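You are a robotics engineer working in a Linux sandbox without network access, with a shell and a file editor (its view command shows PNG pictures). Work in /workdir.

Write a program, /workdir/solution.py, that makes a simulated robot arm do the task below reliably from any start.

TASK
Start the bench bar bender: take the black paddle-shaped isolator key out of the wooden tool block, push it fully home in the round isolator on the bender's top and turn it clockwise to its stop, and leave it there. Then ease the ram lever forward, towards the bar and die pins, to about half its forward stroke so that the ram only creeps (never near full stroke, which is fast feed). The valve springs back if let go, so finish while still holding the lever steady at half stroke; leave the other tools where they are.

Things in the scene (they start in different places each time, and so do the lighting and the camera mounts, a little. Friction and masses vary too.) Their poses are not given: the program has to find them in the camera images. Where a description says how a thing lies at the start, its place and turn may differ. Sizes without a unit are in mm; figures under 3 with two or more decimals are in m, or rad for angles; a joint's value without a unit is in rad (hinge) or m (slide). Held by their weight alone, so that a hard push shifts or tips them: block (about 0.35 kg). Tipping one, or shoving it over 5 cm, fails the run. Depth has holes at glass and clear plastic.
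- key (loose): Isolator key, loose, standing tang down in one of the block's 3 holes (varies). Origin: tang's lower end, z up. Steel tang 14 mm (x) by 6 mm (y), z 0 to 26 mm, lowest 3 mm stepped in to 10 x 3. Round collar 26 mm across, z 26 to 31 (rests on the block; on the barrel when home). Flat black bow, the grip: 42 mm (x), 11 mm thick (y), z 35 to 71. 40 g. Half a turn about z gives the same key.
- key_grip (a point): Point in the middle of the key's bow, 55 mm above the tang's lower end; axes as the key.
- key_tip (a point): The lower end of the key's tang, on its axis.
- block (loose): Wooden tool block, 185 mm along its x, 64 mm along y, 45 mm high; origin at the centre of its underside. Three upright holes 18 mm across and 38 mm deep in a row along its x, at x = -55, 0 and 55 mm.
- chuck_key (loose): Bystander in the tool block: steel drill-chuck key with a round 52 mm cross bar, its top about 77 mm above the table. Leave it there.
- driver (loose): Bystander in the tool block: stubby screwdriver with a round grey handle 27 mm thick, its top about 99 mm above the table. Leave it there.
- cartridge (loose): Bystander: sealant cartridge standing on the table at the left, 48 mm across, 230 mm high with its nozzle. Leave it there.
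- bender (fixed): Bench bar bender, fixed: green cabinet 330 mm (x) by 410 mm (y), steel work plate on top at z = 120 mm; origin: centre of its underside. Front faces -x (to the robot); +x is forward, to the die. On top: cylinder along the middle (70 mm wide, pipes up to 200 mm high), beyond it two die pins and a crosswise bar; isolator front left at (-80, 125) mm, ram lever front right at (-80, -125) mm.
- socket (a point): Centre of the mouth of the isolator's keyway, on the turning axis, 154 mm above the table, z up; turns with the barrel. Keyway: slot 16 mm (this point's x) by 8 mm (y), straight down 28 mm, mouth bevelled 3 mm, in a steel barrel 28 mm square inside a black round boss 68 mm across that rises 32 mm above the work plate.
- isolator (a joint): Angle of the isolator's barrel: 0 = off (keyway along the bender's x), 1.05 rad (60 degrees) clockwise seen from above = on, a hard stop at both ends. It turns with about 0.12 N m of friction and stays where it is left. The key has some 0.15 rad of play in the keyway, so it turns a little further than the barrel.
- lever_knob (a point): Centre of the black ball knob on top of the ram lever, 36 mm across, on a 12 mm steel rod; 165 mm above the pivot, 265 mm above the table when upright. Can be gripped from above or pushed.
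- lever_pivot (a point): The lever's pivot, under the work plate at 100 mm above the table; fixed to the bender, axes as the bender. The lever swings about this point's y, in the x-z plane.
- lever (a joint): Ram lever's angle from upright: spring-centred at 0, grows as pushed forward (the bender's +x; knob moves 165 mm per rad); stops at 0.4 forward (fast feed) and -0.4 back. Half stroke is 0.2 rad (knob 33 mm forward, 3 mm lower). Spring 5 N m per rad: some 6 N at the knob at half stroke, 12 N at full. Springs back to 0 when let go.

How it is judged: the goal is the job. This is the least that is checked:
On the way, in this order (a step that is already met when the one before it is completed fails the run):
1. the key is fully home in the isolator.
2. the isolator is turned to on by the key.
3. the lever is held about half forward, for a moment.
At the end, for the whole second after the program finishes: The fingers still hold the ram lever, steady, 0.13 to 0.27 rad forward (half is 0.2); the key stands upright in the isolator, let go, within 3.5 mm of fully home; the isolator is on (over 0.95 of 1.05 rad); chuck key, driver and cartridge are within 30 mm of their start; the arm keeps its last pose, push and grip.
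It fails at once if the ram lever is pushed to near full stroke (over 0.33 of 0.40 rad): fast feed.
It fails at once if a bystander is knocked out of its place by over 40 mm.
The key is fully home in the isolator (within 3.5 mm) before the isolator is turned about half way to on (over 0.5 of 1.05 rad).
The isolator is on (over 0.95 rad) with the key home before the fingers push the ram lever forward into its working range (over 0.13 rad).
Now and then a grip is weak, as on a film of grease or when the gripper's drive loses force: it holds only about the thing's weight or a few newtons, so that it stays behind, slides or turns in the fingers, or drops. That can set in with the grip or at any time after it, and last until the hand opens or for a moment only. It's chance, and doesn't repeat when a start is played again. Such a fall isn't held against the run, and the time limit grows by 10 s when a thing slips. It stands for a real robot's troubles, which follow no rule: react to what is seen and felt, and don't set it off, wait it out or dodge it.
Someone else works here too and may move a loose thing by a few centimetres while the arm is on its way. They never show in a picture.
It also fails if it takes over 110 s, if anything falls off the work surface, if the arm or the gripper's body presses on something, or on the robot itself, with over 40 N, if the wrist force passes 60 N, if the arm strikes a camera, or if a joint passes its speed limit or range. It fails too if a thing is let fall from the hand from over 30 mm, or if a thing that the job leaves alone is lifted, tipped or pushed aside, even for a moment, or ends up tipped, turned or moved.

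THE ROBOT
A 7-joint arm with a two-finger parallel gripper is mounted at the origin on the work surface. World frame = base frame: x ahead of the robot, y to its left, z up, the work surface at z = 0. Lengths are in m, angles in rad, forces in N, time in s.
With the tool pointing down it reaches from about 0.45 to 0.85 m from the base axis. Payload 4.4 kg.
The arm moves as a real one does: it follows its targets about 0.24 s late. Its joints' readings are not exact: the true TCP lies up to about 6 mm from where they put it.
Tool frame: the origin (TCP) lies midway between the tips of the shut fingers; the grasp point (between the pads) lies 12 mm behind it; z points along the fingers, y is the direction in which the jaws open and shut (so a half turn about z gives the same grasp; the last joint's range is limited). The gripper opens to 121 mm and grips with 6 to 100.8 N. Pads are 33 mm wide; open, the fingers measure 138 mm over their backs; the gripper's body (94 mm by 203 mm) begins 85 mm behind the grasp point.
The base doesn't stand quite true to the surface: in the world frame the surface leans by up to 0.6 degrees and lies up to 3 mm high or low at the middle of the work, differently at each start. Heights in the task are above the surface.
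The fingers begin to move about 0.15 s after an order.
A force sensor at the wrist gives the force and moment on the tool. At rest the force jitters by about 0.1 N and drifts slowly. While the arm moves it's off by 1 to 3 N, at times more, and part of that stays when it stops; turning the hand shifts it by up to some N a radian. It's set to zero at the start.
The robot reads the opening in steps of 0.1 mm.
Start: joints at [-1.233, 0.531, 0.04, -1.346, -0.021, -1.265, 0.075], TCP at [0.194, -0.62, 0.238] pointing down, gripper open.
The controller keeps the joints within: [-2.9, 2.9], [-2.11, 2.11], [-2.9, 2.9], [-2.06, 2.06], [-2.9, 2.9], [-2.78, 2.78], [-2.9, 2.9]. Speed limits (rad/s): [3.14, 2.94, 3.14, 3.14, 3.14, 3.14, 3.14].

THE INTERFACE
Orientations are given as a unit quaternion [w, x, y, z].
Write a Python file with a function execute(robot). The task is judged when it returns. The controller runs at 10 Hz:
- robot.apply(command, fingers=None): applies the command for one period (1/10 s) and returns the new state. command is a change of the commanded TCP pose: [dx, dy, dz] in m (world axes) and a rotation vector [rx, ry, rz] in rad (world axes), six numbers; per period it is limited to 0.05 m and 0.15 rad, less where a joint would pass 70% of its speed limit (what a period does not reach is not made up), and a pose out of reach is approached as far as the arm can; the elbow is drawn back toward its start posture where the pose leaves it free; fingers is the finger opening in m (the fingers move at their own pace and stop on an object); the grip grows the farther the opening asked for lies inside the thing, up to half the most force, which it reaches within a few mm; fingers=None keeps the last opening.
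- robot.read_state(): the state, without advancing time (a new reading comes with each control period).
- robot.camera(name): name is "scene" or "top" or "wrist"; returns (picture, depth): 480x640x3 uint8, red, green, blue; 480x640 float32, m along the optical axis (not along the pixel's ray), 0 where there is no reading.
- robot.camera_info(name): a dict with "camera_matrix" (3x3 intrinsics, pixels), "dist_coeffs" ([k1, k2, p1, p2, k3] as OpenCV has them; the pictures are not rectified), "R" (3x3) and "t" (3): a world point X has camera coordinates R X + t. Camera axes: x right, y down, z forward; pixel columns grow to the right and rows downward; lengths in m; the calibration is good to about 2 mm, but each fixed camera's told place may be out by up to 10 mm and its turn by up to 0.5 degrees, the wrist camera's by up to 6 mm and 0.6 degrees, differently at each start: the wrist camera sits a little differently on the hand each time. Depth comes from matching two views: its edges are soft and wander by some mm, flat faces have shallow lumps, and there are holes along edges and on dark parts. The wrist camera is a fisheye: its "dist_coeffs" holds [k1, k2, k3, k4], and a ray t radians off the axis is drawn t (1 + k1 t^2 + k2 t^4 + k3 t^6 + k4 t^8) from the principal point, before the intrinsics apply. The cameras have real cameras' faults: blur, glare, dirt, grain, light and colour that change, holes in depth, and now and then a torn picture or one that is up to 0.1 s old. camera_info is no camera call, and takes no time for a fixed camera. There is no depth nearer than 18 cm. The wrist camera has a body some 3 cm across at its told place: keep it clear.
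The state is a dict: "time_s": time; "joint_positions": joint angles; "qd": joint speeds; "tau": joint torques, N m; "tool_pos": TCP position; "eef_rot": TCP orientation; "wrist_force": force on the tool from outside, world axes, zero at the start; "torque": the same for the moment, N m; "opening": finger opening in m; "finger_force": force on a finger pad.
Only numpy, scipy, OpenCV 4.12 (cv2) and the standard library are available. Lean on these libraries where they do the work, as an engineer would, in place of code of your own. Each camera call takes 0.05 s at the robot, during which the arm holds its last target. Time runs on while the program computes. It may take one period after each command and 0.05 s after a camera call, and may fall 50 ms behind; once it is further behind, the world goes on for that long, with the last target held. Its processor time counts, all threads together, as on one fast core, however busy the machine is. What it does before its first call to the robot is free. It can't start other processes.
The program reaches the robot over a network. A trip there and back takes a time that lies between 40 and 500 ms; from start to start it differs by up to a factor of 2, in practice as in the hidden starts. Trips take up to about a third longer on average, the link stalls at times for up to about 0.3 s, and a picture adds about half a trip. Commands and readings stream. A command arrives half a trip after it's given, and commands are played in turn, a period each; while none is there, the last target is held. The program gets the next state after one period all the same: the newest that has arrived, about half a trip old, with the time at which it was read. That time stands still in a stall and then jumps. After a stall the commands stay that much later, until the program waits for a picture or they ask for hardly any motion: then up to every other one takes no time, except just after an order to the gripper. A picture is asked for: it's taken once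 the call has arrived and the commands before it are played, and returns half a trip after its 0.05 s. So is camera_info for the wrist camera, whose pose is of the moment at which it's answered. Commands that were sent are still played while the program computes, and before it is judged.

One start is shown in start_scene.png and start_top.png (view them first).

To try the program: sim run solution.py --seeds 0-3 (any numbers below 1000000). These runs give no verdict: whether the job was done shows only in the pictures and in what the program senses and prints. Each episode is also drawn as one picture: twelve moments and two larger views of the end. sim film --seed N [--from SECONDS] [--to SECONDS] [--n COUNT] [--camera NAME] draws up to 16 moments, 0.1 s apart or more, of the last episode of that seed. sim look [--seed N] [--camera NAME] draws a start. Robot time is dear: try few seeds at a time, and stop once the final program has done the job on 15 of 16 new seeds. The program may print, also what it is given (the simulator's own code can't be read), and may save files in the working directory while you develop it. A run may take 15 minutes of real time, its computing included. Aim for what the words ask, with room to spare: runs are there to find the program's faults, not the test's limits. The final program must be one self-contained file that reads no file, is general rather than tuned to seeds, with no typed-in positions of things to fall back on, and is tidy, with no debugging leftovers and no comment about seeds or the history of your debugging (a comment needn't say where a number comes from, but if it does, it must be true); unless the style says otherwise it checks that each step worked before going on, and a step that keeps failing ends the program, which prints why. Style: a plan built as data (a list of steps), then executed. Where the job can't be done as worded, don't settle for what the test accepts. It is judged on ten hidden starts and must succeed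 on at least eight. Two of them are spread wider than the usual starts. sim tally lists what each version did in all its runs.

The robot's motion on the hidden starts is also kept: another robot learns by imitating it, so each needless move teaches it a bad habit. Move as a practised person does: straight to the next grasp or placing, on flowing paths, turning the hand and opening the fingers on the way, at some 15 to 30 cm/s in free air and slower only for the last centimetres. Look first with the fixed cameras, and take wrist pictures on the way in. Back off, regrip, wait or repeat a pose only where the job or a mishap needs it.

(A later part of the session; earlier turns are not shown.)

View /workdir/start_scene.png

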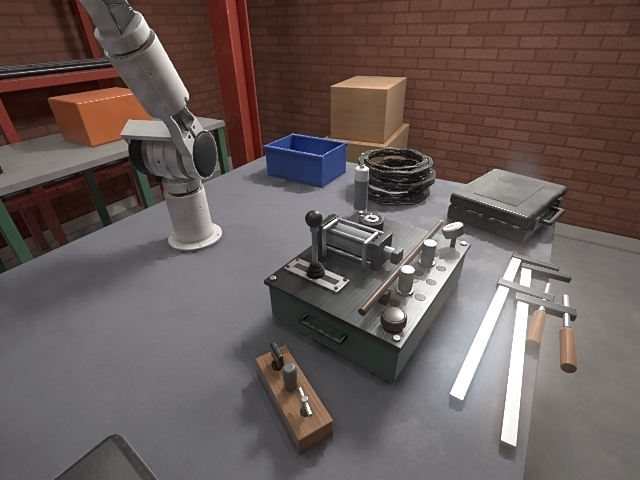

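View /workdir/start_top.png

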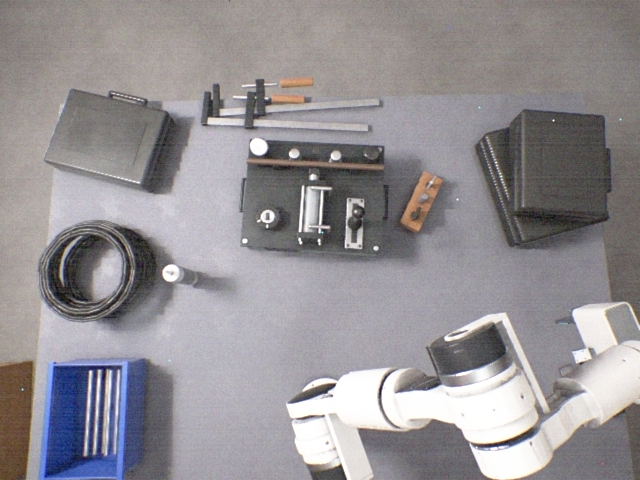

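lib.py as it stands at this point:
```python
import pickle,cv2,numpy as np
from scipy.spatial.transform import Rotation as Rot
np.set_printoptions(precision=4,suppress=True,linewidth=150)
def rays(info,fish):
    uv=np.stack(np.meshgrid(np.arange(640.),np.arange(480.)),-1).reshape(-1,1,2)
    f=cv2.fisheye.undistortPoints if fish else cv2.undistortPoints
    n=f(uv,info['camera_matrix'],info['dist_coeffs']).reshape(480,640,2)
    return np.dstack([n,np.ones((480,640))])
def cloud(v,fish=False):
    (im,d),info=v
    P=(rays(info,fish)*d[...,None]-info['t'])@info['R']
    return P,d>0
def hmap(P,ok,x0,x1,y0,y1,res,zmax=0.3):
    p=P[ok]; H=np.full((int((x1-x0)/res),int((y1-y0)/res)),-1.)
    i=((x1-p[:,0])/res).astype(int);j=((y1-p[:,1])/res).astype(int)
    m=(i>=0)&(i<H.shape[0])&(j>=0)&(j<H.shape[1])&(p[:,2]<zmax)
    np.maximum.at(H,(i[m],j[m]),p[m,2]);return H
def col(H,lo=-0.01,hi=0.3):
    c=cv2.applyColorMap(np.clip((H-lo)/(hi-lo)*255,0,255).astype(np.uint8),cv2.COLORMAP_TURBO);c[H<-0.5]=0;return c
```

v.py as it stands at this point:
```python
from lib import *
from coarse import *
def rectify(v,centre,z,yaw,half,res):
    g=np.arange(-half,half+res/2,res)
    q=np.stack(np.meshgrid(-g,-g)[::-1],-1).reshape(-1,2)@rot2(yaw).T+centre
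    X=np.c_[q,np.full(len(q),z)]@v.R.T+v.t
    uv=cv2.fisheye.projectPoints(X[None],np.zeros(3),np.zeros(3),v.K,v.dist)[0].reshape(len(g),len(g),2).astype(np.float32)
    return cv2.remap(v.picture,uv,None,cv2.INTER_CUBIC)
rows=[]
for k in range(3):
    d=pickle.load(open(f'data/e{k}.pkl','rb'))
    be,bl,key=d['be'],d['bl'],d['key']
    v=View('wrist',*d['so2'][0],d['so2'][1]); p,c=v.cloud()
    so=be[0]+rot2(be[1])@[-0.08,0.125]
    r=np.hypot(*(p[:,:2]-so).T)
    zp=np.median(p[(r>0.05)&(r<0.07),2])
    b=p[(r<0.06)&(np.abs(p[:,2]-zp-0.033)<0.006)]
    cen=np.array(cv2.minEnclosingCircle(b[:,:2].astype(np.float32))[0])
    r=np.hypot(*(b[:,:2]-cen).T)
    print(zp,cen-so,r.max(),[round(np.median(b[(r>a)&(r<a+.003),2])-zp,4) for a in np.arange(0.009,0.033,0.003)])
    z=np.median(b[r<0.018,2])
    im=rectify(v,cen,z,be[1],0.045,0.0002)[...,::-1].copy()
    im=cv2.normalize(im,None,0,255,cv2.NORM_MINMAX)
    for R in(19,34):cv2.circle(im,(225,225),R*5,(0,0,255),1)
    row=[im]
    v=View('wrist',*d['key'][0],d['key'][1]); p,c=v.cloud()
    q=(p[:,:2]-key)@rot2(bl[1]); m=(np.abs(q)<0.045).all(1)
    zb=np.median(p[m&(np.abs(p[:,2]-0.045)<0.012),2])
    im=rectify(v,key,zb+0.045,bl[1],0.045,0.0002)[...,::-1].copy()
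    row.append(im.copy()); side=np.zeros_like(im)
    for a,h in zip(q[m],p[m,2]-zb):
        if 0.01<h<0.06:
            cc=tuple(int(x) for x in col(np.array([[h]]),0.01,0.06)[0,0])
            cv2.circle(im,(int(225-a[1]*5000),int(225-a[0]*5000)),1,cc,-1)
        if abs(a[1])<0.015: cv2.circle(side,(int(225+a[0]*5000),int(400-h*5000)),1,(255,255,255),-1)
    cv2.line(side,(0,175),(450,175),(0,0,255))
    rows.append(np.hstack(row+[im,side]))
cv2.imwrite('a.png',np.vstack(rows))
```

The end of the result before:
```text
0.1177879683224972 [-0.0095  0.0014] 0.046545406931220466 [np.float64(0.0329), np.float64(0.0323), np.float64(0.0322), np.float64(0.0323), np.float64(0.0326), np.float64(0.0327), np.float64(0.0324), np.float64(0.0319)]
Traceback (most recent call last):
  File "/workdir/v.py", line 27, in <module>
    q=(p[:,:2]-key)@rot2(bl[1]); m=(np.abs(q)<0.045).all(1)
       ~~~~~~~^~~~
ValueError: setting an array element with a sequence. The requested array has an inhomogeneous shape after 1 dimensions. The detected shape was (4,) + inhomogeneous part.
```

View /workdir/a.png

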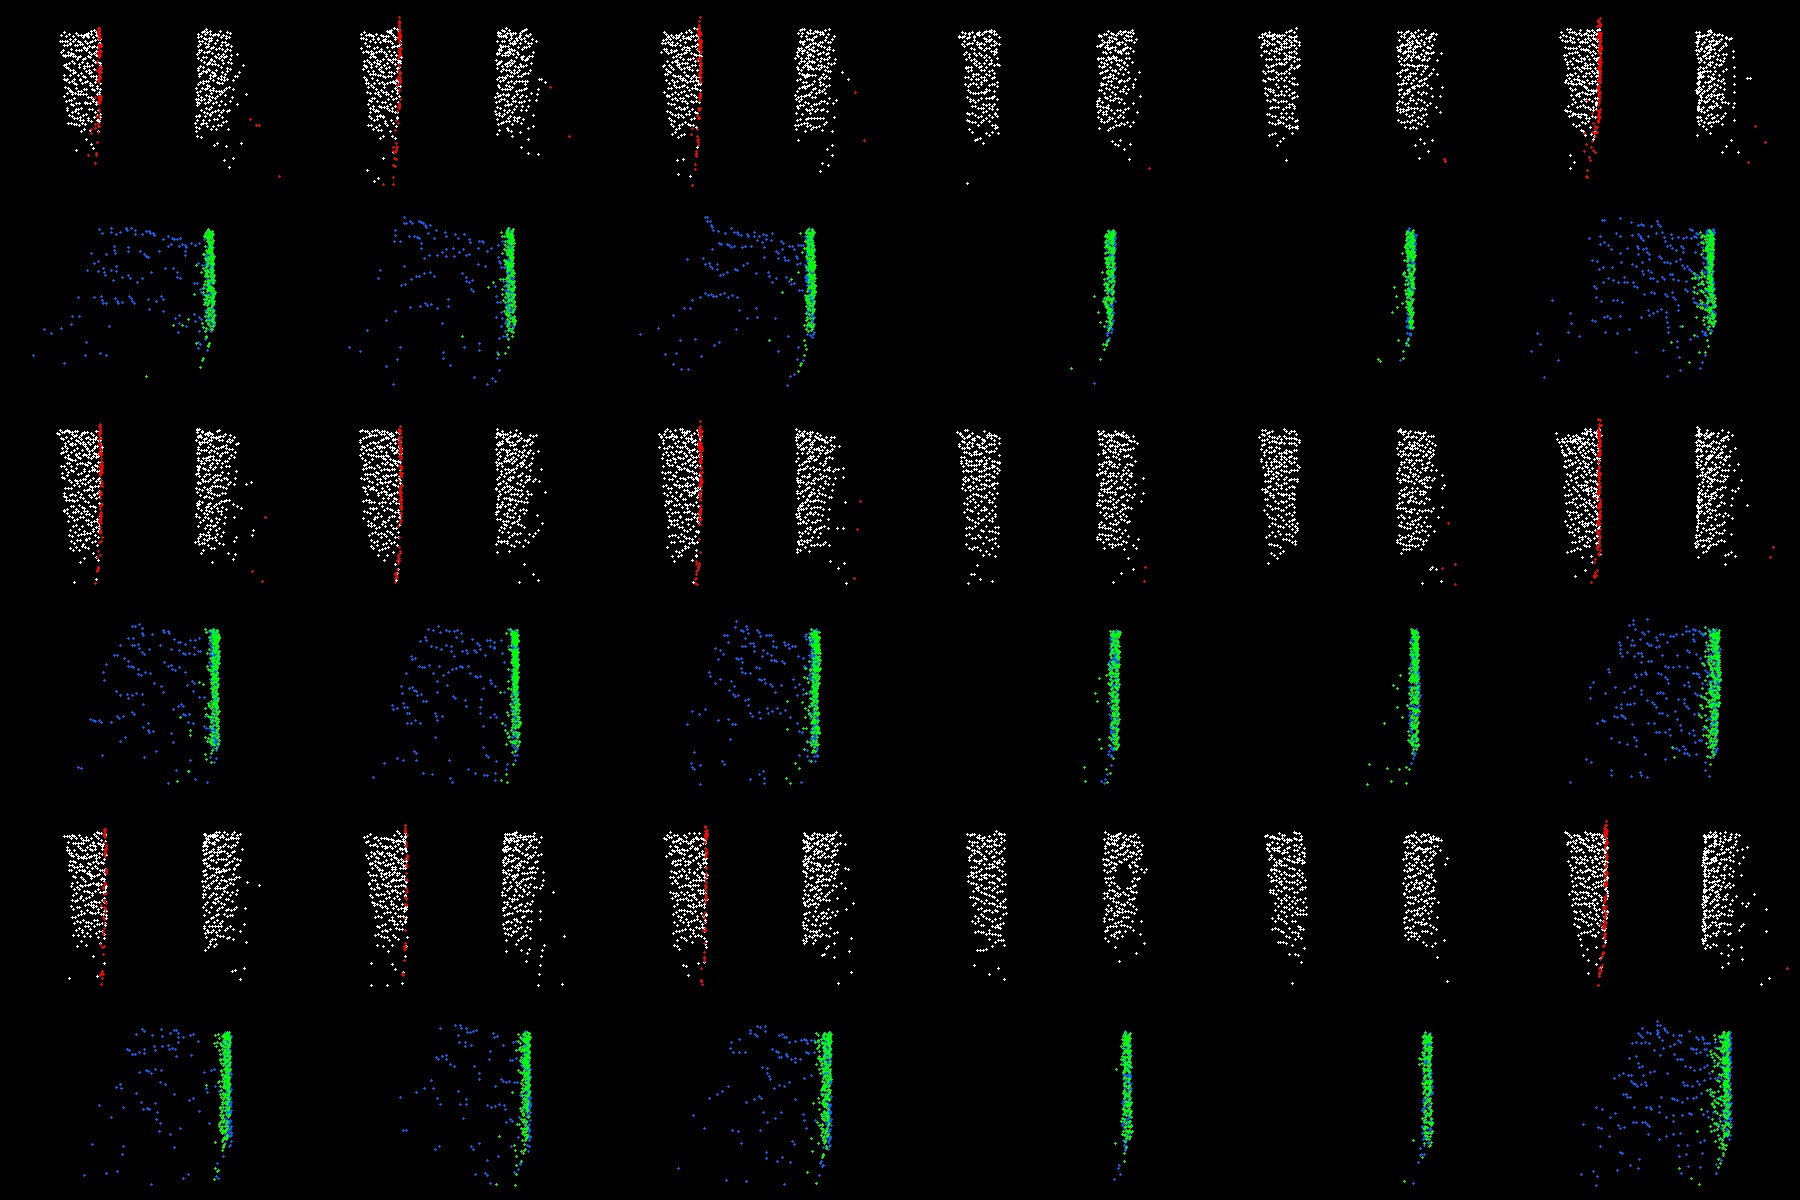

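```bash
cd /workdir; python3 - <<'E'
s=open('v.py').read()
s=s.replace("d['bl'],d['key']","d['bl'],d['key'][3][:2]").replace("cen=np.array(cv2.minEnclosingCircle(b[:,:2].astype(np.float32))[0])","cen=np.median(b[:,:2],0);b=b[np.hypot(*(b[:,:2]-cen).T)<0.037];cen=b[:,:2].mean(0)")
open('v.py','w').write(s)
E
python3 v.py
```

View /workdir/a.png

```text
0.1177879683224972 [-0.0006  0.0118] 0.03503787972072133 [np.float64(0.0335), np.float64(0.0341), np.float64(0.0342), np.float64(0.033), np.float64(0.0318), np.float64(0.032), np.float64(0.0321), np.float64(0.0317)]
0.11419425541376127 [0.0027 0.0015] 0.034780789889126716 [np.float64(0.0338), np.float64(0.0342), np.float64(0.0343), np.float64(0.033), np.float64(0.032), np.float64(0.0321), np.float64(0.0321), np.float64(0.0319)]
0.11563153384225981 [0.0012 0.0021] 0.03535742122463895 [np.float64(0.0337), np.float64(0.0343), np.float64(0.0343), np.float64(0.0327), np.float64(0.0318), np.float64(0.0321), np.float64(0.0319), np.float64(0.0317)]
```

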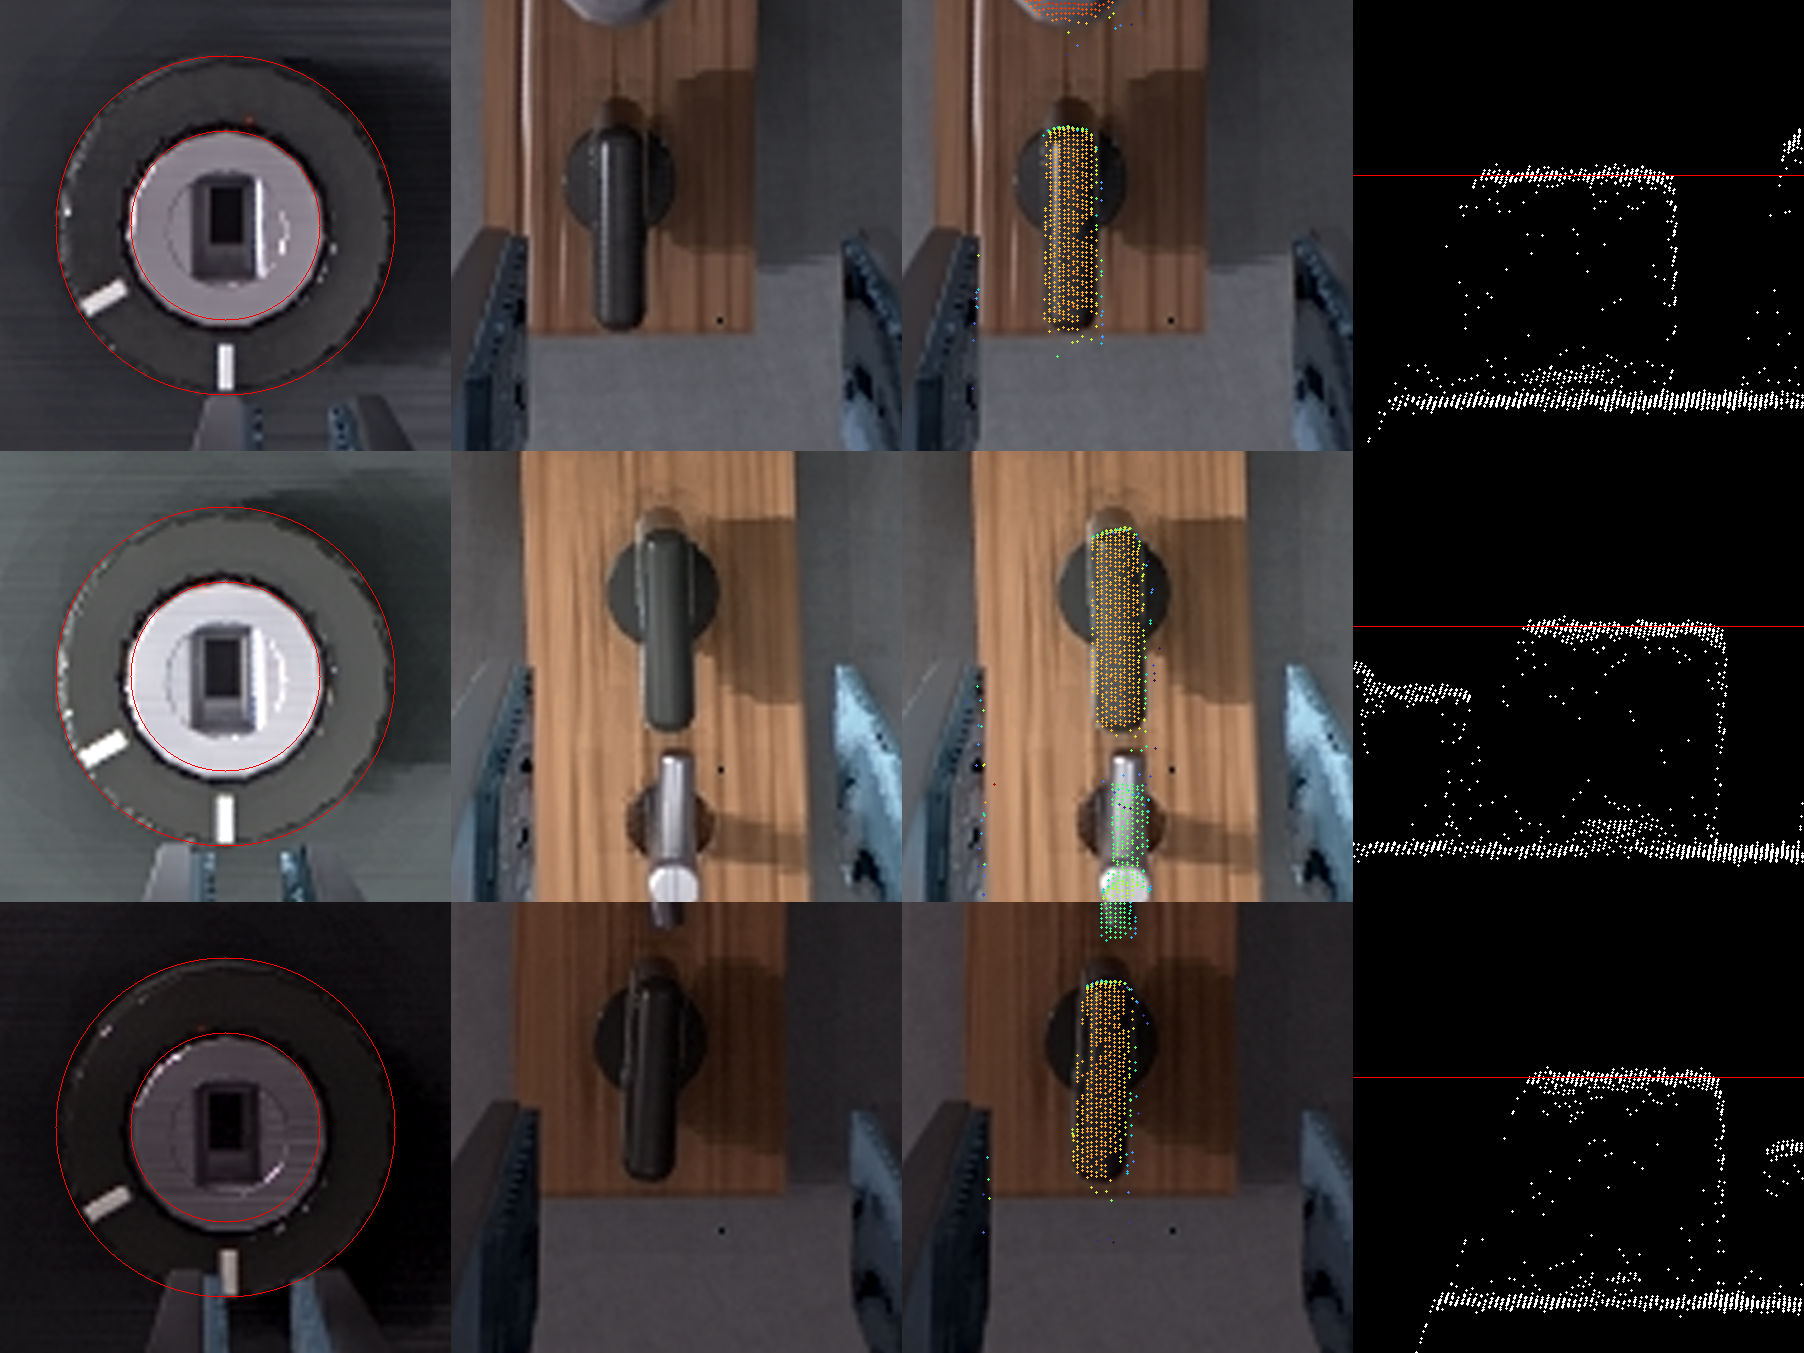

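```bash
cd /workdir; cat > v.py <<'E'
from lib import *
from scipy.optimize import least_squares
S=[s for k in range(3) for p,r,s in pickle.load(open(f'data/e{k}.pkl','rb'))['log']][::5]
def fk(q,L):
    R=Rot.identity();p=np.array([0,0,L[0]])
    R=Rot.from_euler('ZYZ',[q[0],q[1],q[2]]);p=p+R.apply([0,0,L[1]])
    R=R*Rot.from_euler('YZ',[-q[3],q[4]]);p=p+R.apply([0,0,L[2]])
    R=R*Rot.from_euler('YZ',[-q[5],q[6]]);return p+R.apply([0,0,L[3]])
r=least_squares(lambda L:np.concatenate([fk(s['joint_positions'],L)-s['tool_pos'] for s in S]),[.3,.4,.4,.3]);L=r.x;print(L,np.abs(r.fun).max())
D=np.sqrt(L[1]**2+L[2]**2+2*L[1]*L[2]*np.cos(2.06))
for z in(0.01,.06,.13,.2,.3,.36):print(z,np.sqrt(D*D-(z+L[3]-L[0])**2))
print(D)
E
python3 v.py
```

```text
[7.0044 0.607  0.3622 7.1879] 0.05311564858972731
0.01 0.5055450639193901
0.06 0.48345308802875403
0.13 0.44129173532293475
0.2 0.3820339029511856
0.3 0.24341745283909275
0.36 nan
0.5413075789708998
/workdir/v.py:11: RuntimeWarning: invalid value encountered in sqrt
  for z in(0.01,.06,.13,.2,.3,.36):print(z,np.sqrt(D*D-(z+L[3]-L[0])**2))
```

```bash
cd /workdir; cat > v.py <<'E'
from lib import *
S=[s for k in range(3) for p,r,s in pickle.load(open(f'data/e{k}.pkl','rb'))['log']]
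P=np.array([s['tool_pos'] for s in S]);Q=np.array([s['joint_positions'] for s in S])
r=np.hypot(P[:,0],P[:,1]);A=np.c_[r*r,r,P[:,2],P[:,2]**2,np.ones(len(r))]
A=A[:,[0,2,3,4]]
w=np.linalg.lstsq(A,np.cos(Q[:,3]),rcond=None)[0];print(w,np.abs(A@w-np.cos(Q[:,3])).max(),r.min(),Q[:,3].min(),r[Q[:,3].argmin()],P[Q[:,3].argmin()])
for z in(0.01,.06,.13,.2,.3,.36):print(z,np.sqrt((np.cos(2.06)-w[1]*z-w[2]*z*z-w[3])/w[0]))
E
python3 v.py
```

```text
[ 2.3639  1.2297  0.764  -1.1158] 0.06038290354343995 0.4787557194122421 -1.8608351426296554 0.47876113669657755 [0.4508 0.1612 0.2155]
0.01 0.5176728864715909
0.06 0.490758479243496
0.13 0.44736015907095267
0.2 0.39528590499165406
0.3 0.29676681159316215
0.36 0.20990365688556786
```

```bash
cd /workdir; cat > v.py <<'E'
from lib import *
from scipy.optimize import least_squares
import itertools
S=[s for k in range(3) for p,r,s in pickle.load(open(f'data/e{k}.pkl','rb'))['log']][::3]
P=np.array([s['tool_pos'] for s in S]);Q=np.array([s['joint_positions'] for s in S]);RR=Rot.from_quat([s['eef_rot'] for s in S],scalar_first=True)
for sg in itertools.product((1,-1),repeat=4):
    R1=Rot.from_euler('ZYZ',Q[:,:3]*[1,1,sg[0]]);R2=R1*Rot.from_euler('YZ',Q[:,3:5]*[sg[1],sg[2]]);R3=R2*Rot.from_euler('Y',Q[:,5:6]*sg[3])
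    e=np.abs(R3.apply([0,0,1])-RR.apply([0,0,1])).max()
    if e<0.1:
        R0=Rot.from_euler('Z',Q[:,:1])
        A=np.concatenate([R0.as_matrix(),R1.as_matrix(),R2.as_matrix(),R3.as_matrix()],2).reshape(-1,12)
        w=np.linalg.lstsq(A,P.ravel(),rcond=1e-6)[0];print(sg,e,w.reshape(4,3),np.abs(A@w-P.ravel()).max())
        R2a=R1*Rot.from_euler('Y',Q[:,3:4]*sg[1])
        A=np.concatenate([R0.as_matrix(),R1.as_matrix(),R2a.as_matrix(),R3.as_matrix()],2).reshape(-1,12)
        w=np.linalg.lstsq(A,P.ravel(),rcond=1e-6)[0];print(sg,e,w.reshape(4,3),np.abs(A@w-P.ravel()).max())
E
python3 v.py
```

```text
(1, -1, 1, -1) 4.797594613248357e-16 [[ 0.      0.0827  0.287 ]
 [ 0.     -0.0703  0.521 ]
 [-0.     -0.0252  0.4001]
 [ 0.     -0.0252  0.3758]] 9.43689570931383e-16
(1, -1, 1, -1) 4.797594613248357e-16 [[-0.      0.0827  0.287 ]
 [ 0.     -0.0352  0.521 ]
 [-0.     -0.0352  0.4001]
 [ 0.     -0.0504  0.3758]] 2.914335439641036e-15
(-1, -1, -1, -1) 0.005304170798047712 [[ 0.7338 -0.1279  0.0973]
 [-0.0097  0.0647  0.5342]
 [-0.0115  0.0127  0.4008]
 [ 0.7422  0.0127  0.2114]] 0.02847933148253562
(-1, -1, -1, -1) 0.005304170798047712 [[ 0.7304 -0.1295 -0.0483]
 [-0.0097  0.032   0.5376]
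 [-0.0047  0.032   0.4011]
 [ 0.7378  0.0278  0.0626]] 0.028347316368854403
```

```bash
cd /workdir; cat > solution.py <<'E'
"""Start the bar bender: key out of the block, into the isolator, turn it, ease the ram lever to half stroke."""
from collections import namedtuple

import cv2
import numpy as np
from scipy.interpolate import BSpline
from scipy.optimize import least_squares
from scipy.spatial.transform import Rotation

# Sizes of the things, in m and rad.
BENDER_SIZE = np.array([0.330, 0.410])
PLATE_Z = 0.120
SOCKET_IN_BENDER = np.array([-0.080, 0.125, 0.154])
KNOB_IN_BENDER = np.array([-0.080, -0.125, 0.265])
BOSS_HEIGHT, BOSS_RADIUS, DISC_RADIUS = 0.032, 0.034, 0.0193
ISOLATOR_ON, KEY_PLAY = 1.05, 0.15
KNOB_RADIUS, LEVER_LENGTH, HALF_STROKE = 0.018, 0.165, 0.2
BLOCK_SIZE = np.array([0.185, 0.064])
BLOCK_Z = 0.045
HOLES_X = (-0.055, 0.0, 0.055)
TANG, KEY_LENGTH, BOW_WIDTH, BOW_THICKNESS = 0.026, 0.071, 0.042, 0.011

# The robot.
PERIOD = 0.1
PAD_WIDTH = 0.033
UP = np.array([0.0, 0.0, 1.0])

GRIP_Z = 0.043
KEY_OPENING, KNOB_OPENING = 0.055, 0.070


class Failed(Exception):
    """A step did not work; `resume` names the step to go on from (the same step if None)."""

    def __init__(self, why, resume=None):
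        super().__init__(why)
        self.resume = resume


class Pose:
    def __init__(self, pos=(0, 0, 0), rot=None):
        self.pos = np.array(pos, float)
        self.rot = Rotation.identity() if rot is None else rot

    def __mul__(self, other):
        return Pose(self.to_world(other.pos), self.rot * other.rot)

    def inv(self):
        return Pose(self.to_local(np.zeros(3)), self.rot.inv())

    def to_world(self, points):
        return np.asarray(points) @ self.rot.as_matrix().T + self.pos

    def to_local(self, points):
        return (np.asarray(points) - self.pos) @ self.rot.as_matrix()

    def shifted(self, by):
        return Pose(self.pos + by, self.rot)

    @property
    def yaw(self):
        x = self.rot.apply([1, 0, 0])
        return np.arctan2(x[1], x[0])


def about(axis, angle):
    return Rotation.from_euler(axis, angle)


DOWN = about("x", np.pi)


def fold(angle, near=0.0):
    return (angle - near + np.pi / 2) % np.pi - np.pi / 2 + near


def distance(points, centre):
    return np.linalg.norm(points[..., :2] - centre[:2], axis=-1)


class View:
    rays = {}

    def __init__(self, name, picture, depth, info, pose):
        self.picture, self.pose = picture, pose
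        self.K, self.dist = np.asarray(info["camera_matrix"], float), np.asarray(info["dist_coeffs"], float)
        if name not in self.rays:
            pixels = np.stack(np.meshgrid(np.arange(640.0), np.arange(480.0)), -1).reshape(-1, 1, 2)
            undistort = cv2.fisheye.undistortPoints if name == "wrist" else cv2.undistortPoints
            self.rays[name] = np.dstack([undistort(pixels, self.K, self.dist).reshape(480, 640, 2), np.ones((480, 640))])
        seen = (depth > 0) & (depth < (0.6 if name == "wrist" else 1.6))
        self.points = pose.to_world(self.rays[name][seen] * depth[seen][:, None])
        self.colours = picture[seen]

    def shift(self, by):
        self.points += by
        self.pose = self.pose.shifted(by)

    def brightness(self, points):
        local = self.pose.to_local(points.reshape(1, -1, 3))
        pixels = cv2.fisheye.projectPoints(local, np.zeros(3), np.zeros(3), self.K, self.dist)[0]
        grey = cv2.cvtColor(self.picture, cv2.COLOR_RGB2GRAY).astype(np.float32)
        return cv2.remap(grey, pixels.reshape(*points.shape[:2], 2).astype(np.float32), None, cv2.INTER_LINEAR)


def camera_pose(info):
    return Pose(info["t"], Rotation.from_matrix(info["R"])).inv()


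def above_table(view):
    p = view.points
    keep = (p[:, 0] > 0.15) & (np.hypot(p[:, 0], p[:, 1]) < 1.0) & (np.abs(p[:, 2] - 0.13) < 0.17)
    p, sample = p[keep], p[keep][::15]
    terms, plane = np.c_[sample[:, :2], np.ones(len(sample))], np.zeros(3)
    for band in (0.03, 0.015, 0.008, 0.005):
        near = np.abs(sample[:, 2] - terms @ plane) < band
        plane = np.linalg.lstsq(terms[near], sample[near, 2], rcond=None)[0]
    p[:, 2] -= p[:, :2] @ plane[:2] + plane[2]
    return p, view.colours[keep].astype(np.float32)


def beyond_rectangle(points, pose, size):
    return (np.abs(pose.to_local(points)[:, :2]) - size / 2).max(1)


def find_rectangle(points, size, name, cell=0.004):
    if len(points) < 100:
        raise Failed(f"the {name} is not in sight")
    low = points[:, :2].min(0) - 5 * cell
    ij = ((points[:, :2] - low) / cell).astype(int)
    grid = np.zeros(ij.max(0)[::-1] + 6, np.uint8)
    grid[ij[:, 1], ij[:, 0]] = 1
    grid = cv2.morphologyEx(grid, cv2.MORPH_CLOSE, np.ones((3, 3)))
    grid = cv2.morphologyEx(grid, cv2.MORPH_OPEN, np.ones((5, 5)))
    fits = []
    for contour in cv2.findContours(grid, cv2.RETR_EXTERNAL, cv2.CHAIN_APPROX_NONE)[0]:
        edge = (contour[:, 0] + 0.5) * cell + low
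        centre, sides, angle = cv2.minAreaRect(edge.astype(np.float32))
        fits += [(np.abs(s - size).sum(), edge, [*centre, np.radians(a), 0.0])
                 for s, a in ((sides, angle), (sides[::-1], angle + 90))]
    misfit, edge, guess = min(fits, key=lambda fit: fit[0], default=(np.inf, None, None))
    if misfit > 0.25 * size.sum():
        raise Failed(f"nothing in sight has the size of the {name}")
    edge = np.c_[edge, np.zeros(len(edge))]

    def pose(v):
        return Pose([v[0], v[1], 0], about("z", fold(v[2])))
    return pose(least_squares(lambda v: beyond_rectangle(edge, pose(v), size) - v[3], guess,
                              loss="cauchy", f_scale=0.003).x)


def find_bender(points):
    return find_rectangle(points[points[:, 2] > PLATE_Z - 0.015], BENDER_SIZE, "bender")


def find_block(points, colours, bender):
    red = (colours[:, 0] - colours[:, 2]) / (colours[:, 0] + colours[:, 2] + 10)
    wood = (red > np.median(red) + 0.1) & (np.abs(points[:, 2] - BLOCK_Z) < 0.015)
    tools = (points[:, 2] > 0.055) & (points[:, 2] < 0.105)
    points = points[wood | tools]
    return find_rectangle(points[beyond_rectangle(points, bender, BENDER_SIZE) > 0.005], BLOCK_SIZE, "block")


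def find_key_hole(points, block):
    p = block.to_local(points[(points[:, 2] > 0.06) & (points[:, 2] < 0.11)])
    tools = [p[(np.abs(p[:, 0] - x) < 0.02) & (np.abs(p[:, 1]) < 0.025), 2] for x in HOLES_X]
    if min(map(len, tools)) < 8:
        raise Failed("one of the block's holes is empty")
    middle = np.argsort([np.percentile(z, 90) for z in tools])[1]
    return block * Pose([HOLES_X[middle], 0, BLOCK_Z - TANG])


def finger_error(view, tool, opening):
    p = tool.to_local(view.points)
    p = p[(np.abs(p[:, 0] - PAD_WIDTH / 2) < 0.011) & (p[:, 2] < 0.012) & (p[:, 2] > -0.035)]
    found = []
    for side in (-1, 1):
        f = p[np.abs(side * p[:, 1] - opening / 2 - 0.005) < 0.015]
        if len(f) < 60:
            raise Failed("the fingers are not in the wrist picture")
        x = np.median(f[f[:, 0] > np.percentile(f[:, 0], 90) - 0.003, 0])
        f = f[np.abs(f[:, 0] - x) < 0.001]
        found.append([x - PAD_WIDTH / 2, np.percentile(f[:, 1], [5, 95]).mean(), np.percentile(f[:, 2], 98)])
    return np.mean(found, 0)


def find_standing_key(view, guess, reach):
    p = guess.to_local(view.points)
    p = p[(distance(p, np.zeros(2)) < reach + 0.04) & (np.abs(p[:, 2] - 0.05) < 0.045)]
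    rest = p[np.abs(p[:, 2] - TANG) < 0.014, 2]
    if len(rest) < 200:
        raise Failed("nothing is seen where the key should stand")
    top = np.median(rest) - TANG + KEY_LENGTH
    band = p[p[:, 2] > top - 0.005]
    cell, half = 0.001, reach + 0.045
    ij = ((band[:, :2] + half) / cell).astype(int)
    grid = np.zeros((int(2 * half / cell),) * 2, np.uint8)
    grid[ij[:, 0], ij[:, 1]] = 1
    count, labels = cv2.connectedComponents(cv2.morphologyEx(cv2.morphologyEx(grid, cv2.MORPH_CLOSE, np.ones((3, 3))), cv2.MORPH_OPEN, np.ones((3, 3))))
    for label in range(1, count):
        bow = band[labels[ij[:, 0], ij[:, 1]] == label]
        if len(bow) < 120 or abs(np.median(bow[:, 2]) - top) > 0.004:
            continue
        along = np.linalg.eigh(np.cov(bow[:, :2].T))[1][:, 1]
        frame = Pose(np.median(bow, 0), about("z", fold(np.arctan2(along[1], along[0]))))
        low, high = np.percentile(frame.to_local(bow), [1, 99], axis=0)
        if abs(high[0] - low[0] - BOW_WIDTH) < 0.007 and abs(high[1] - low[1] - BOW_THICKNESS) < 0.004:
            print("bow", high - low, len(bow), frame.pos[2] - top)
            return guess * frame * Pose([*(low + high)[:2] / 2, -KEY_LENGTH])
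    raise Failed("no upright key is seen")


def find_socket(view, guess):
    p = guess.to_local(view.points)
    p = p[distance(p, np.zeros(2)) < 0.075]
    plate = p[np.abs(p[:, 2] - PLATE_Z + SOCKET_IN_BENDER[2]) < 0.016, 2]
    if len(plate) < 200:
        raise Failed("the work plate is not seen")
    boss = p[np.abs(p[:, 2] - np.median(plate) - BOSS_HEIGHT - 0.001) < 0.004]
    if len(boss) < 600:
        raise Failed("the isolator is not seen")
    centre = np.median(boss, 0)
    for _ in range(3):
        centre = boss[distance(boss, centre) < BOSS_RADIUS + 0.004].mean(0)
    ring = boss[np.abs(distance(boss, centre) - 0.027) < 0.005]
    centre[2] = np.median(ring[:, 2]) + 0.002
    first = centre.copy()
    angles = np.linspace(0, 2 * np.pi, 48, endpoint=False)
    spokes = np.c_[np.cos(angles), np.sin(angles), np.zeros(len(angles))]
    for span in (0.006, 0.002):
        radii = DISC_RADIUS + np.arange(-span, span, 0.0002)
        shade = np.log(view.brightness(guess.to_world(centre + spokes[:, None] * radii[:, None])) + 5)
        edge = centre + spokes * radii[2:-2][np.argmax(shade[:, :-4] - shade[:, 4:], 1), None]
        fit = least_squares(lambda v: distance(edge, v) - v[2], [*centre[:2], DISC_RADIUS], loss="cauchy", f_scale=0.0004)
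        centre[:2] = fit.x[:2]
    print("socket", centre, centre - first, fit.x[2], np.mean(np.abs(fit.fun) < 0.0007))
    if np.mean(np.abs(fit.fun) < 0.0007) < 0.5:
        raise Failed("the isolator's steel disc is not seen clearly")
    return guess * Pose(centre)


def find_knob(view, guess):
    p = view.points
    p = p[(distance(p, guess) < 0.04) & (np.abs(p[:, 2] - guess[2] - 0.01) < 0.018)]
    if len(p) < 200:
        raise Failed("the lever's knob is not seen")
    fit = least_squares(lambda c: np.linalg.norm(p - c, axis=1) - KNOB_RADIUS, np.median(p, 0) - UP * 0.014,
                        loss="cauchy", f_scale=0.001)
    print("knob", fit.x - guess, np.mean(np.abs(fit.fun) < 0.002))
    if np.mean(np.abs(fit.fun) < 0.002) < 0.5:
        raise Failed("what is seen on the lever is no ball")
    return fit.x


class Arm:
    def __init__(self, robot):
        self.robot = robot
        self.state = robot.read_state()
        self.target = self.pose
        self.mount = self.camera_info = None
        self.calibrated = False

    @property
    def pose(self):
        return Pose(self.state["tool_pos"], Rotation.from_quat(self.state["eef_rot"], scalar_first=True))

    @property
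    def force(self):
        return np.asarray(self.state["wrist_force"], float)

    @property
    def opening(self):
        return self.state["opening"]

    def step(self, pose=None, fingers=None):
        pose = pose or self.target
        command = np.r_[pose.pos - self.target.pos, (pose.rot * self.target.rot.inv()).as_rotvec()]
        self.state, self.target = self.robot.apply(command, fingers=fingers), pose

    def hold(self, periods, fingers=None):
        for _ in range(periods):
            self.step(fingers=fingers)

    def path(self, goal, via=(), speed=0.28, turn_rate=1.0, ramp=5):
        start = self.target
        corners = np.array([start.pos, *via, goal.pos])
        degree = min(2, len(corners) - 1)
        knots = np.r_[np.zeros(degree), np.linspace(0, 1, len(corners) - degree + 1), np.ones(degree)]
        curve = BSpline(knots, corners, degree)(np.linspace(0, 1, 200))
        along = np.r_[0, np.cumsum(np.linalg.norm(np.diff(curve, axis=0), axis=1))]
        turn = (goal.rot * start.rot.inv()).as_rotvec()
        for u in progress(max(along[-1] / speed, np.linalg.norm(turn) / turn_rate), ramp):
            yield Pose([np.interp(u * along[-1], along, c) for c in curve.T], Rotation.from_rotvec(turn * u) * start.rot)

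    def move(self, goal, via=(), fingers=None, **pace):
        for pose in self.path(goal, via, **pace):
            self.step(pose, fingers)

    def look(self):
        self.hold(4)
        picture, depth = self.robot.camera("wrist")
        if self.mount is None:
            self.camera_info = self.robot.camera_info("wrist")
        self.state = self.robot.read_state()
        if self.mount is None:
            self.mount = self.pose.inv() * camera_pose(self.camera_info)
        view = View("wrist", picture, depth, self.camera_info, self.pose * self.mount)
        print("look", self.state["time_s"], self.pose.pos - self.target.pos)
        self.target = self.pose
        if not self.calibrated:
            error = finger_error(view, self.pose, self.opening)
            print("finger error", error)
            self.mount = self.mount.shifted(-error)
            view.shift(self.pose.rot.apply(-error))
            self.calibrated = True
        return view


def progress(seconds, ramp):
    periods = int(np.ceil(seconds / PERIOD)) + ramp
    middle = np.arange(periods) + 0.5
    pace = np.sin(np.minimum(1, np.minimum(middle, periods - middle) / ramp) * np.pi / 2) ** 2
    return np.cumsum(pace) / pace.sum()


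def execute(robot):
    arm = Arm(robot)
    info = robot.camera_info("top")
    points, colours = above_table(View("top", *robot.camera("top"), info, camera_pose(info)))
    bender = find_bender(points)
    block = find_block(points, colours, bender)
    key = find_key_hole(points, block)
    grip = Pose([0, 0, GRIP_Z], DOWN)
    hover = (key * grip).shifted(key.rot.apply([-0.01, 0, 0.065]))
    arm.move(hover, [hover.pos + UP * 0.1], KEY_OPENING)
    seen = find_standing_key(arm.look(), key, 0.06)
    print("key", seen.pos - key.pos, seen.yaw - key.yaw)
    key = seen
    arm.move(key * grip, [(key * grip).pos + UP * 0.05], speed=0.15, ramp=3)
    arm.hold(1)
    arm.hold(8, 0.0)
    socket = bender * Pose(SOCKET_IN_BENDER)
    knob = bender.to_world(KNOB_IN_BENDER)
    hover = socket * Pose([-0.04, 0, 0.022]) * grip
    top = 0.36
    arm.move(hover, [[*key.pos[:2], 0.2], [*(key.pos[:2]*0.75+knob[:2]*0.25), top], [*(knob[:2]*0.4+hover.pos[:2]*0.6), top], [*hover.pos[:2], 0.28]])
    socket = find_socket(arm.look(), socket)
    above = socket * Pose([0, 0, 0.003]) * grip
    arm.move(above, [above.pos + UP * 0.015], speed=0.12, ramp=3)
    home = socket * Pose([0, 0, -TANG]) * grip
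    print("home", home.pos, arm.state["time_s"])
    while arm.target.pos[2] > home.pos[2] - 0.004 and arm.force[2] < 8:
        arm.step(arm.target.shifted(-UP * 0.001))
    arm.hold(8)
    arm.step(arm.target.shifted(UP * (arm.pose.pos[2] - arm.target.pos[2])))
    arm.hold(4)
    start = arm.target
    print("turn", arm.state["time_s"])
    for u in progress(1.1, 3):
        arm.step(Pose(start.pos, about("z", -1.1 * u) * start.rot))
    a = 1.1
    while a < 1.35 and abs(arm.state["torque"][2]) < 0.5:
        a += 0.015
        arm.step(Pose(start.pos, about("z", -a) * start.rot))
    arm.hold(8)
    arm.hold(4, KEY_OPENING)
    arm.look()
    knob = socket.to_world(KNOB_IN_BENDER - SOCKET_IN_BENDER)
    hand = Pose(knob - UP * 0.012, bender.rot * about("z", -np.pi / 2) * DOWN)
    hover = hand.shifted(UP * 0.05)
    arm.move(hover, [[*arm.target.pos[:2], 0.32], hover.pos + UP * 0.03], KNOB_OPENING)
    knob = find_knob(arm.look(), knob)
    hand = Pose(knob - UP * 0.012, hand.rot)
    arm.move(hand, speed=0.15, ramp=3)
    arm.hold(1)
    arm.hold(8, 0.02)
    pivot = Pose(knob - UP * LEVER_LENGTH, bender.rot)
    for u in progress(0.8, 3):
        arm.step(pivot * Pose(rot=about("y", HALF_STROKE * u)) * pivot.inv() * hand)
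    arm.hold(12)
E
cat > rec_tail.py <<'E'

import pickle as _pk, uuid as _uu
_execute = execute
class _Rec:
    def __init__(s, r): s.r=r; s.log=[]; s.pics=[]; s.info={}; s.f=None
    def read_state(s): return s.r.read_state()
    def apply(s, c, fingers=None):
        if fingers is not None: s.f=fingers
        c,fingers=_hook(s,c,fingers)
        st=s.r.apply(c, fingers=fingers); s.log.append((np.array(c), s.f, st)); return st
    def camera(s, n):
        o=s.r.camera(n); s.pics.append((n,o,s.r.read_state(),len(s.log))); return o
    def camera_info(s, n):
        o=s.r.camera_info(n); s.info[n]=(o,s.r.read_state()); return o
def _hook(s,c,f): return c,f
def execute(robot):
    np.set_printoptions(precision=4,suppress=True,linewidth=150)
    r=_Rec(robot)
    try: _execute(r)
    finally:
        name='/workdir/data/r_%s.pkl'%_uu.uuid4().hex[:5]; print('saved',name)
        _pk.dump(dict(log=r.log,pics=r.pics,info=r.info),open(name,'wb'))
E
cat > go.sh <<'E'
cat solution.py rec_tail.py $2 > dev.py; sim run dev.py --seeds $1
E
cat > tr.py <<'E'
import sys
from lib import *
d=pickle.load(open(f'data/r_{sys.argv[1]}.pkl','rb'));a,b=float(sys.argv[2]),float(sys.argv[3])
s0=d['info']['top'][1];p=s0['tool_pos'].copy();R=Rot.from_quat(s0['eef_rot'],scalar_first=True)
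yaw=lambda R:np.arctan2(*R.apply([1,0,0])[1::-1])
for c,f,s in d['log']:
    p=p+c[:3];R=Rot.from_rotvec(c[3:])*R
    if a<=s['time_s']<=b:
        print('%5.2f'%s['time_s'],'cmd',np.round(p*1e3,1),'err',np.round((s['tool_pos']-p)*1e3,1),'yaw %.3f %.3f'%(yaw(R),yaw(Rot.from_quat(s['eef_rot'],scalar_first=True))),'F',np.round(s['wrist_force'],1),'Mz %.2f'%s['torque'][2],'o %.1f/%.0f ff %.1f'%(s['opening']*1e3,(f or 0)*1e3,s['finger_force']))
E
cat > v.py <<'E'
from lib import *
from solution import *
for k in range(3):
    d=pickle.load(open(f'data/e{k}.pkl','rb'))
    be=Pose([*d['be'][0],0],about('z',d['be'][1]))
    def V(n): return View('wrist',*d[n][0],d[n][1],camera_pose(d[n][1]))
    for n in('key','key2','key3'):
        s=d[n][2];T=Pose(s['tool_pos'],Rotation.from_quat(s['eef_rot'],scalar_first=True))
        kk=find_standing_key(V(n),Pose([*d['key'][3][:2],0.019],about('z',d['bl'][1])),0.06);print(kk.pos,kk.yaw,finger_error(V(n),T,s['opening']))
    find_socket(V('so2'),be*Pose(SOCKET_IN_BENDER));find_knob(V('kn'),be.to_world(KNOB_IN_BENDER))
E
python3 v.py
```

```text
bow [0.0391 0.0094 0.0053] 415 -0.0004930650805606701
[ 0.376  -0.4059  0.0133] -0.2433244523425078 [-0.0013 -0.0006 -0.0075]
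bow [0.0373 0.0093 0.0049] 387 -0.00033769111695948484
[ 0.3759 -0.4058  0.0142] -0.23088763822765698 [-0.0014 -0.0006 -0.006 ]
bow [0.0382 0.0095 0.0057] 477 -0.000550347934184639
[ 0.3767 -0.4068  0.014 ] -0.2371995726476257 [-0.0012 -0.0004 -0.0063]
socket [-0.0008  0.0118 -0.0023] [-0.0006 -0.0002  0.    ] 0.01974348673641289 1.0
knob [ 0.001   0.0106 -0.0021] 0.9967497291440953
bow [0.0389 0.0101 0.0062] 447 -0.0004533135797412935
[ 0.5082 -0.2891  0.0142] 0.19701536603653305 [-0.0002 -0.0005 -0.0006]
bow [0.0396 0.0099 0.0058] 424 -0.0005287378842851742
[ 0.5064 -0.2895  0.0146] 0.208782681379605 [-0.0002 -0.0006 -0.0006]
bow [0.0385 0.01   0.0058] 518 -0.0003625584637887008
[ 0.5079 -0.2898  0.0147] 0.19261276616632197 [-0.0001 -0.0004 -0.0001]
socket [ 0.0018  0.0022 -0.0057] [-0.0005  0.0002  0.    ] 0.019806034553190296 1.0
knob [ 0.0042  0.0005 -0.004 ] 0.9982238010657194
bow [0.0379 0.01   0.0059] 375 -0.0001728043362534057
[ 0.4595 -0.4264  0.0084] -0.45949205911507734 [ 0.0028  0.0011 -0.0028]
bow [0.0387 0.01   0.0058] 344 -0.00035150794756313303
[ 0.4587 -0.4264  0.009 ] -0.4598803515623543 [ 0.0027  0.001  -0.0027]
bow [0.0379 0.0101 0.0061] 495 -0.00042091201361395963
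[ 0.4595 -0.4272  0.0087] -0.4278597825328525 [ 0.0028  0.0012 -0.0018]
socket [-0.0005  0.0016 -0.0044] [-0.0014 -0.0006  0.    ] 0.019722969606194646 0.9791666666666666
knob [-0.0013 -0.0023 -0.0055] 0.9897959183673469
```

```bash
cd /workdir; sh go.sh 3-4
```

```text
seed 3: ran (28.85 s, 0.17 s of it while the program computed)
  peaks (forces smoothed over 0.04 s; joint_speed as a share of its limit): {'wrist_N': 49.21, 'joint_speed': 0.29}
  printed:
    look 3.3417 [-0.0002 -0.      0.0005]
    finger error [-0.0013 -0.0006 -0.0066]
    bow [0.0379 0.0101 0.0052] 413 -0.0004523333529317247
    key [ 0.0032  0.0108 -0.0122] 0.022755140486268005
    look 9.7167 [-0.0003 -0.0006  0.0001]
    socket [ 0.0002  0.0113 -0.0093] [-0.0004 -0.0003  0.    ] 0.019751767951694418 1.0
    home [0.4808 0.1737 0.1617] 10.5417
    turn 14.9333
    look 20.5 [ 0.0004  0.0005 -0.0001]
    look 23.2667 [ 0.0001  0.0007 -0.0001]
    knob [ 0.0004 -0.0014  0.0004] 0.9957044673539519
    saved /workdir/data/r_110a5.pkl
seed 4: ran (28.37 s, 0.16 s of it while the program computed)
  peaks (forces smoothed over 0.04 s; joint_speed as a share of its limit): {'wrist_N': 34.0, 'joint_speed': 0.28}
  printed:
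    look 3.4833 [-0.0001 -0.0004  0.0008]
    finger error [-0.0001 -0.0005 -0.0007]
    bow [0.0394 0.0098 0.0056] 458 -0.0005113409187282175
    key [ 0.0088  0.0031 -0.0055] 0.045702728004676396
    look 9.7 [ 0.0002 -0.0003  0.0004]
    socket [ 0.0021  0.0018 -0.0068] [-0.0002 -0.      0.    ] 0.019712551656702094 1.0
    home [0.5861 0.2222 0.1642] 10.5083
    turn 15.0833
    look 20.2333 [-0.0001  0.0003 -0.0005]
    look 22.875 [ 0.0002  0.0008 -0.0003]
    knob [ 0.0015 -0.0005  0.0021] 0.9933993399339934
    saved /workdir/data/r_8afc0.pkl
seed 3 drawn, picture: /workdir/pics/film_11_3.png
seed 4 drawn, picture: /workdir/pics/film_11_4.png
2 run
```

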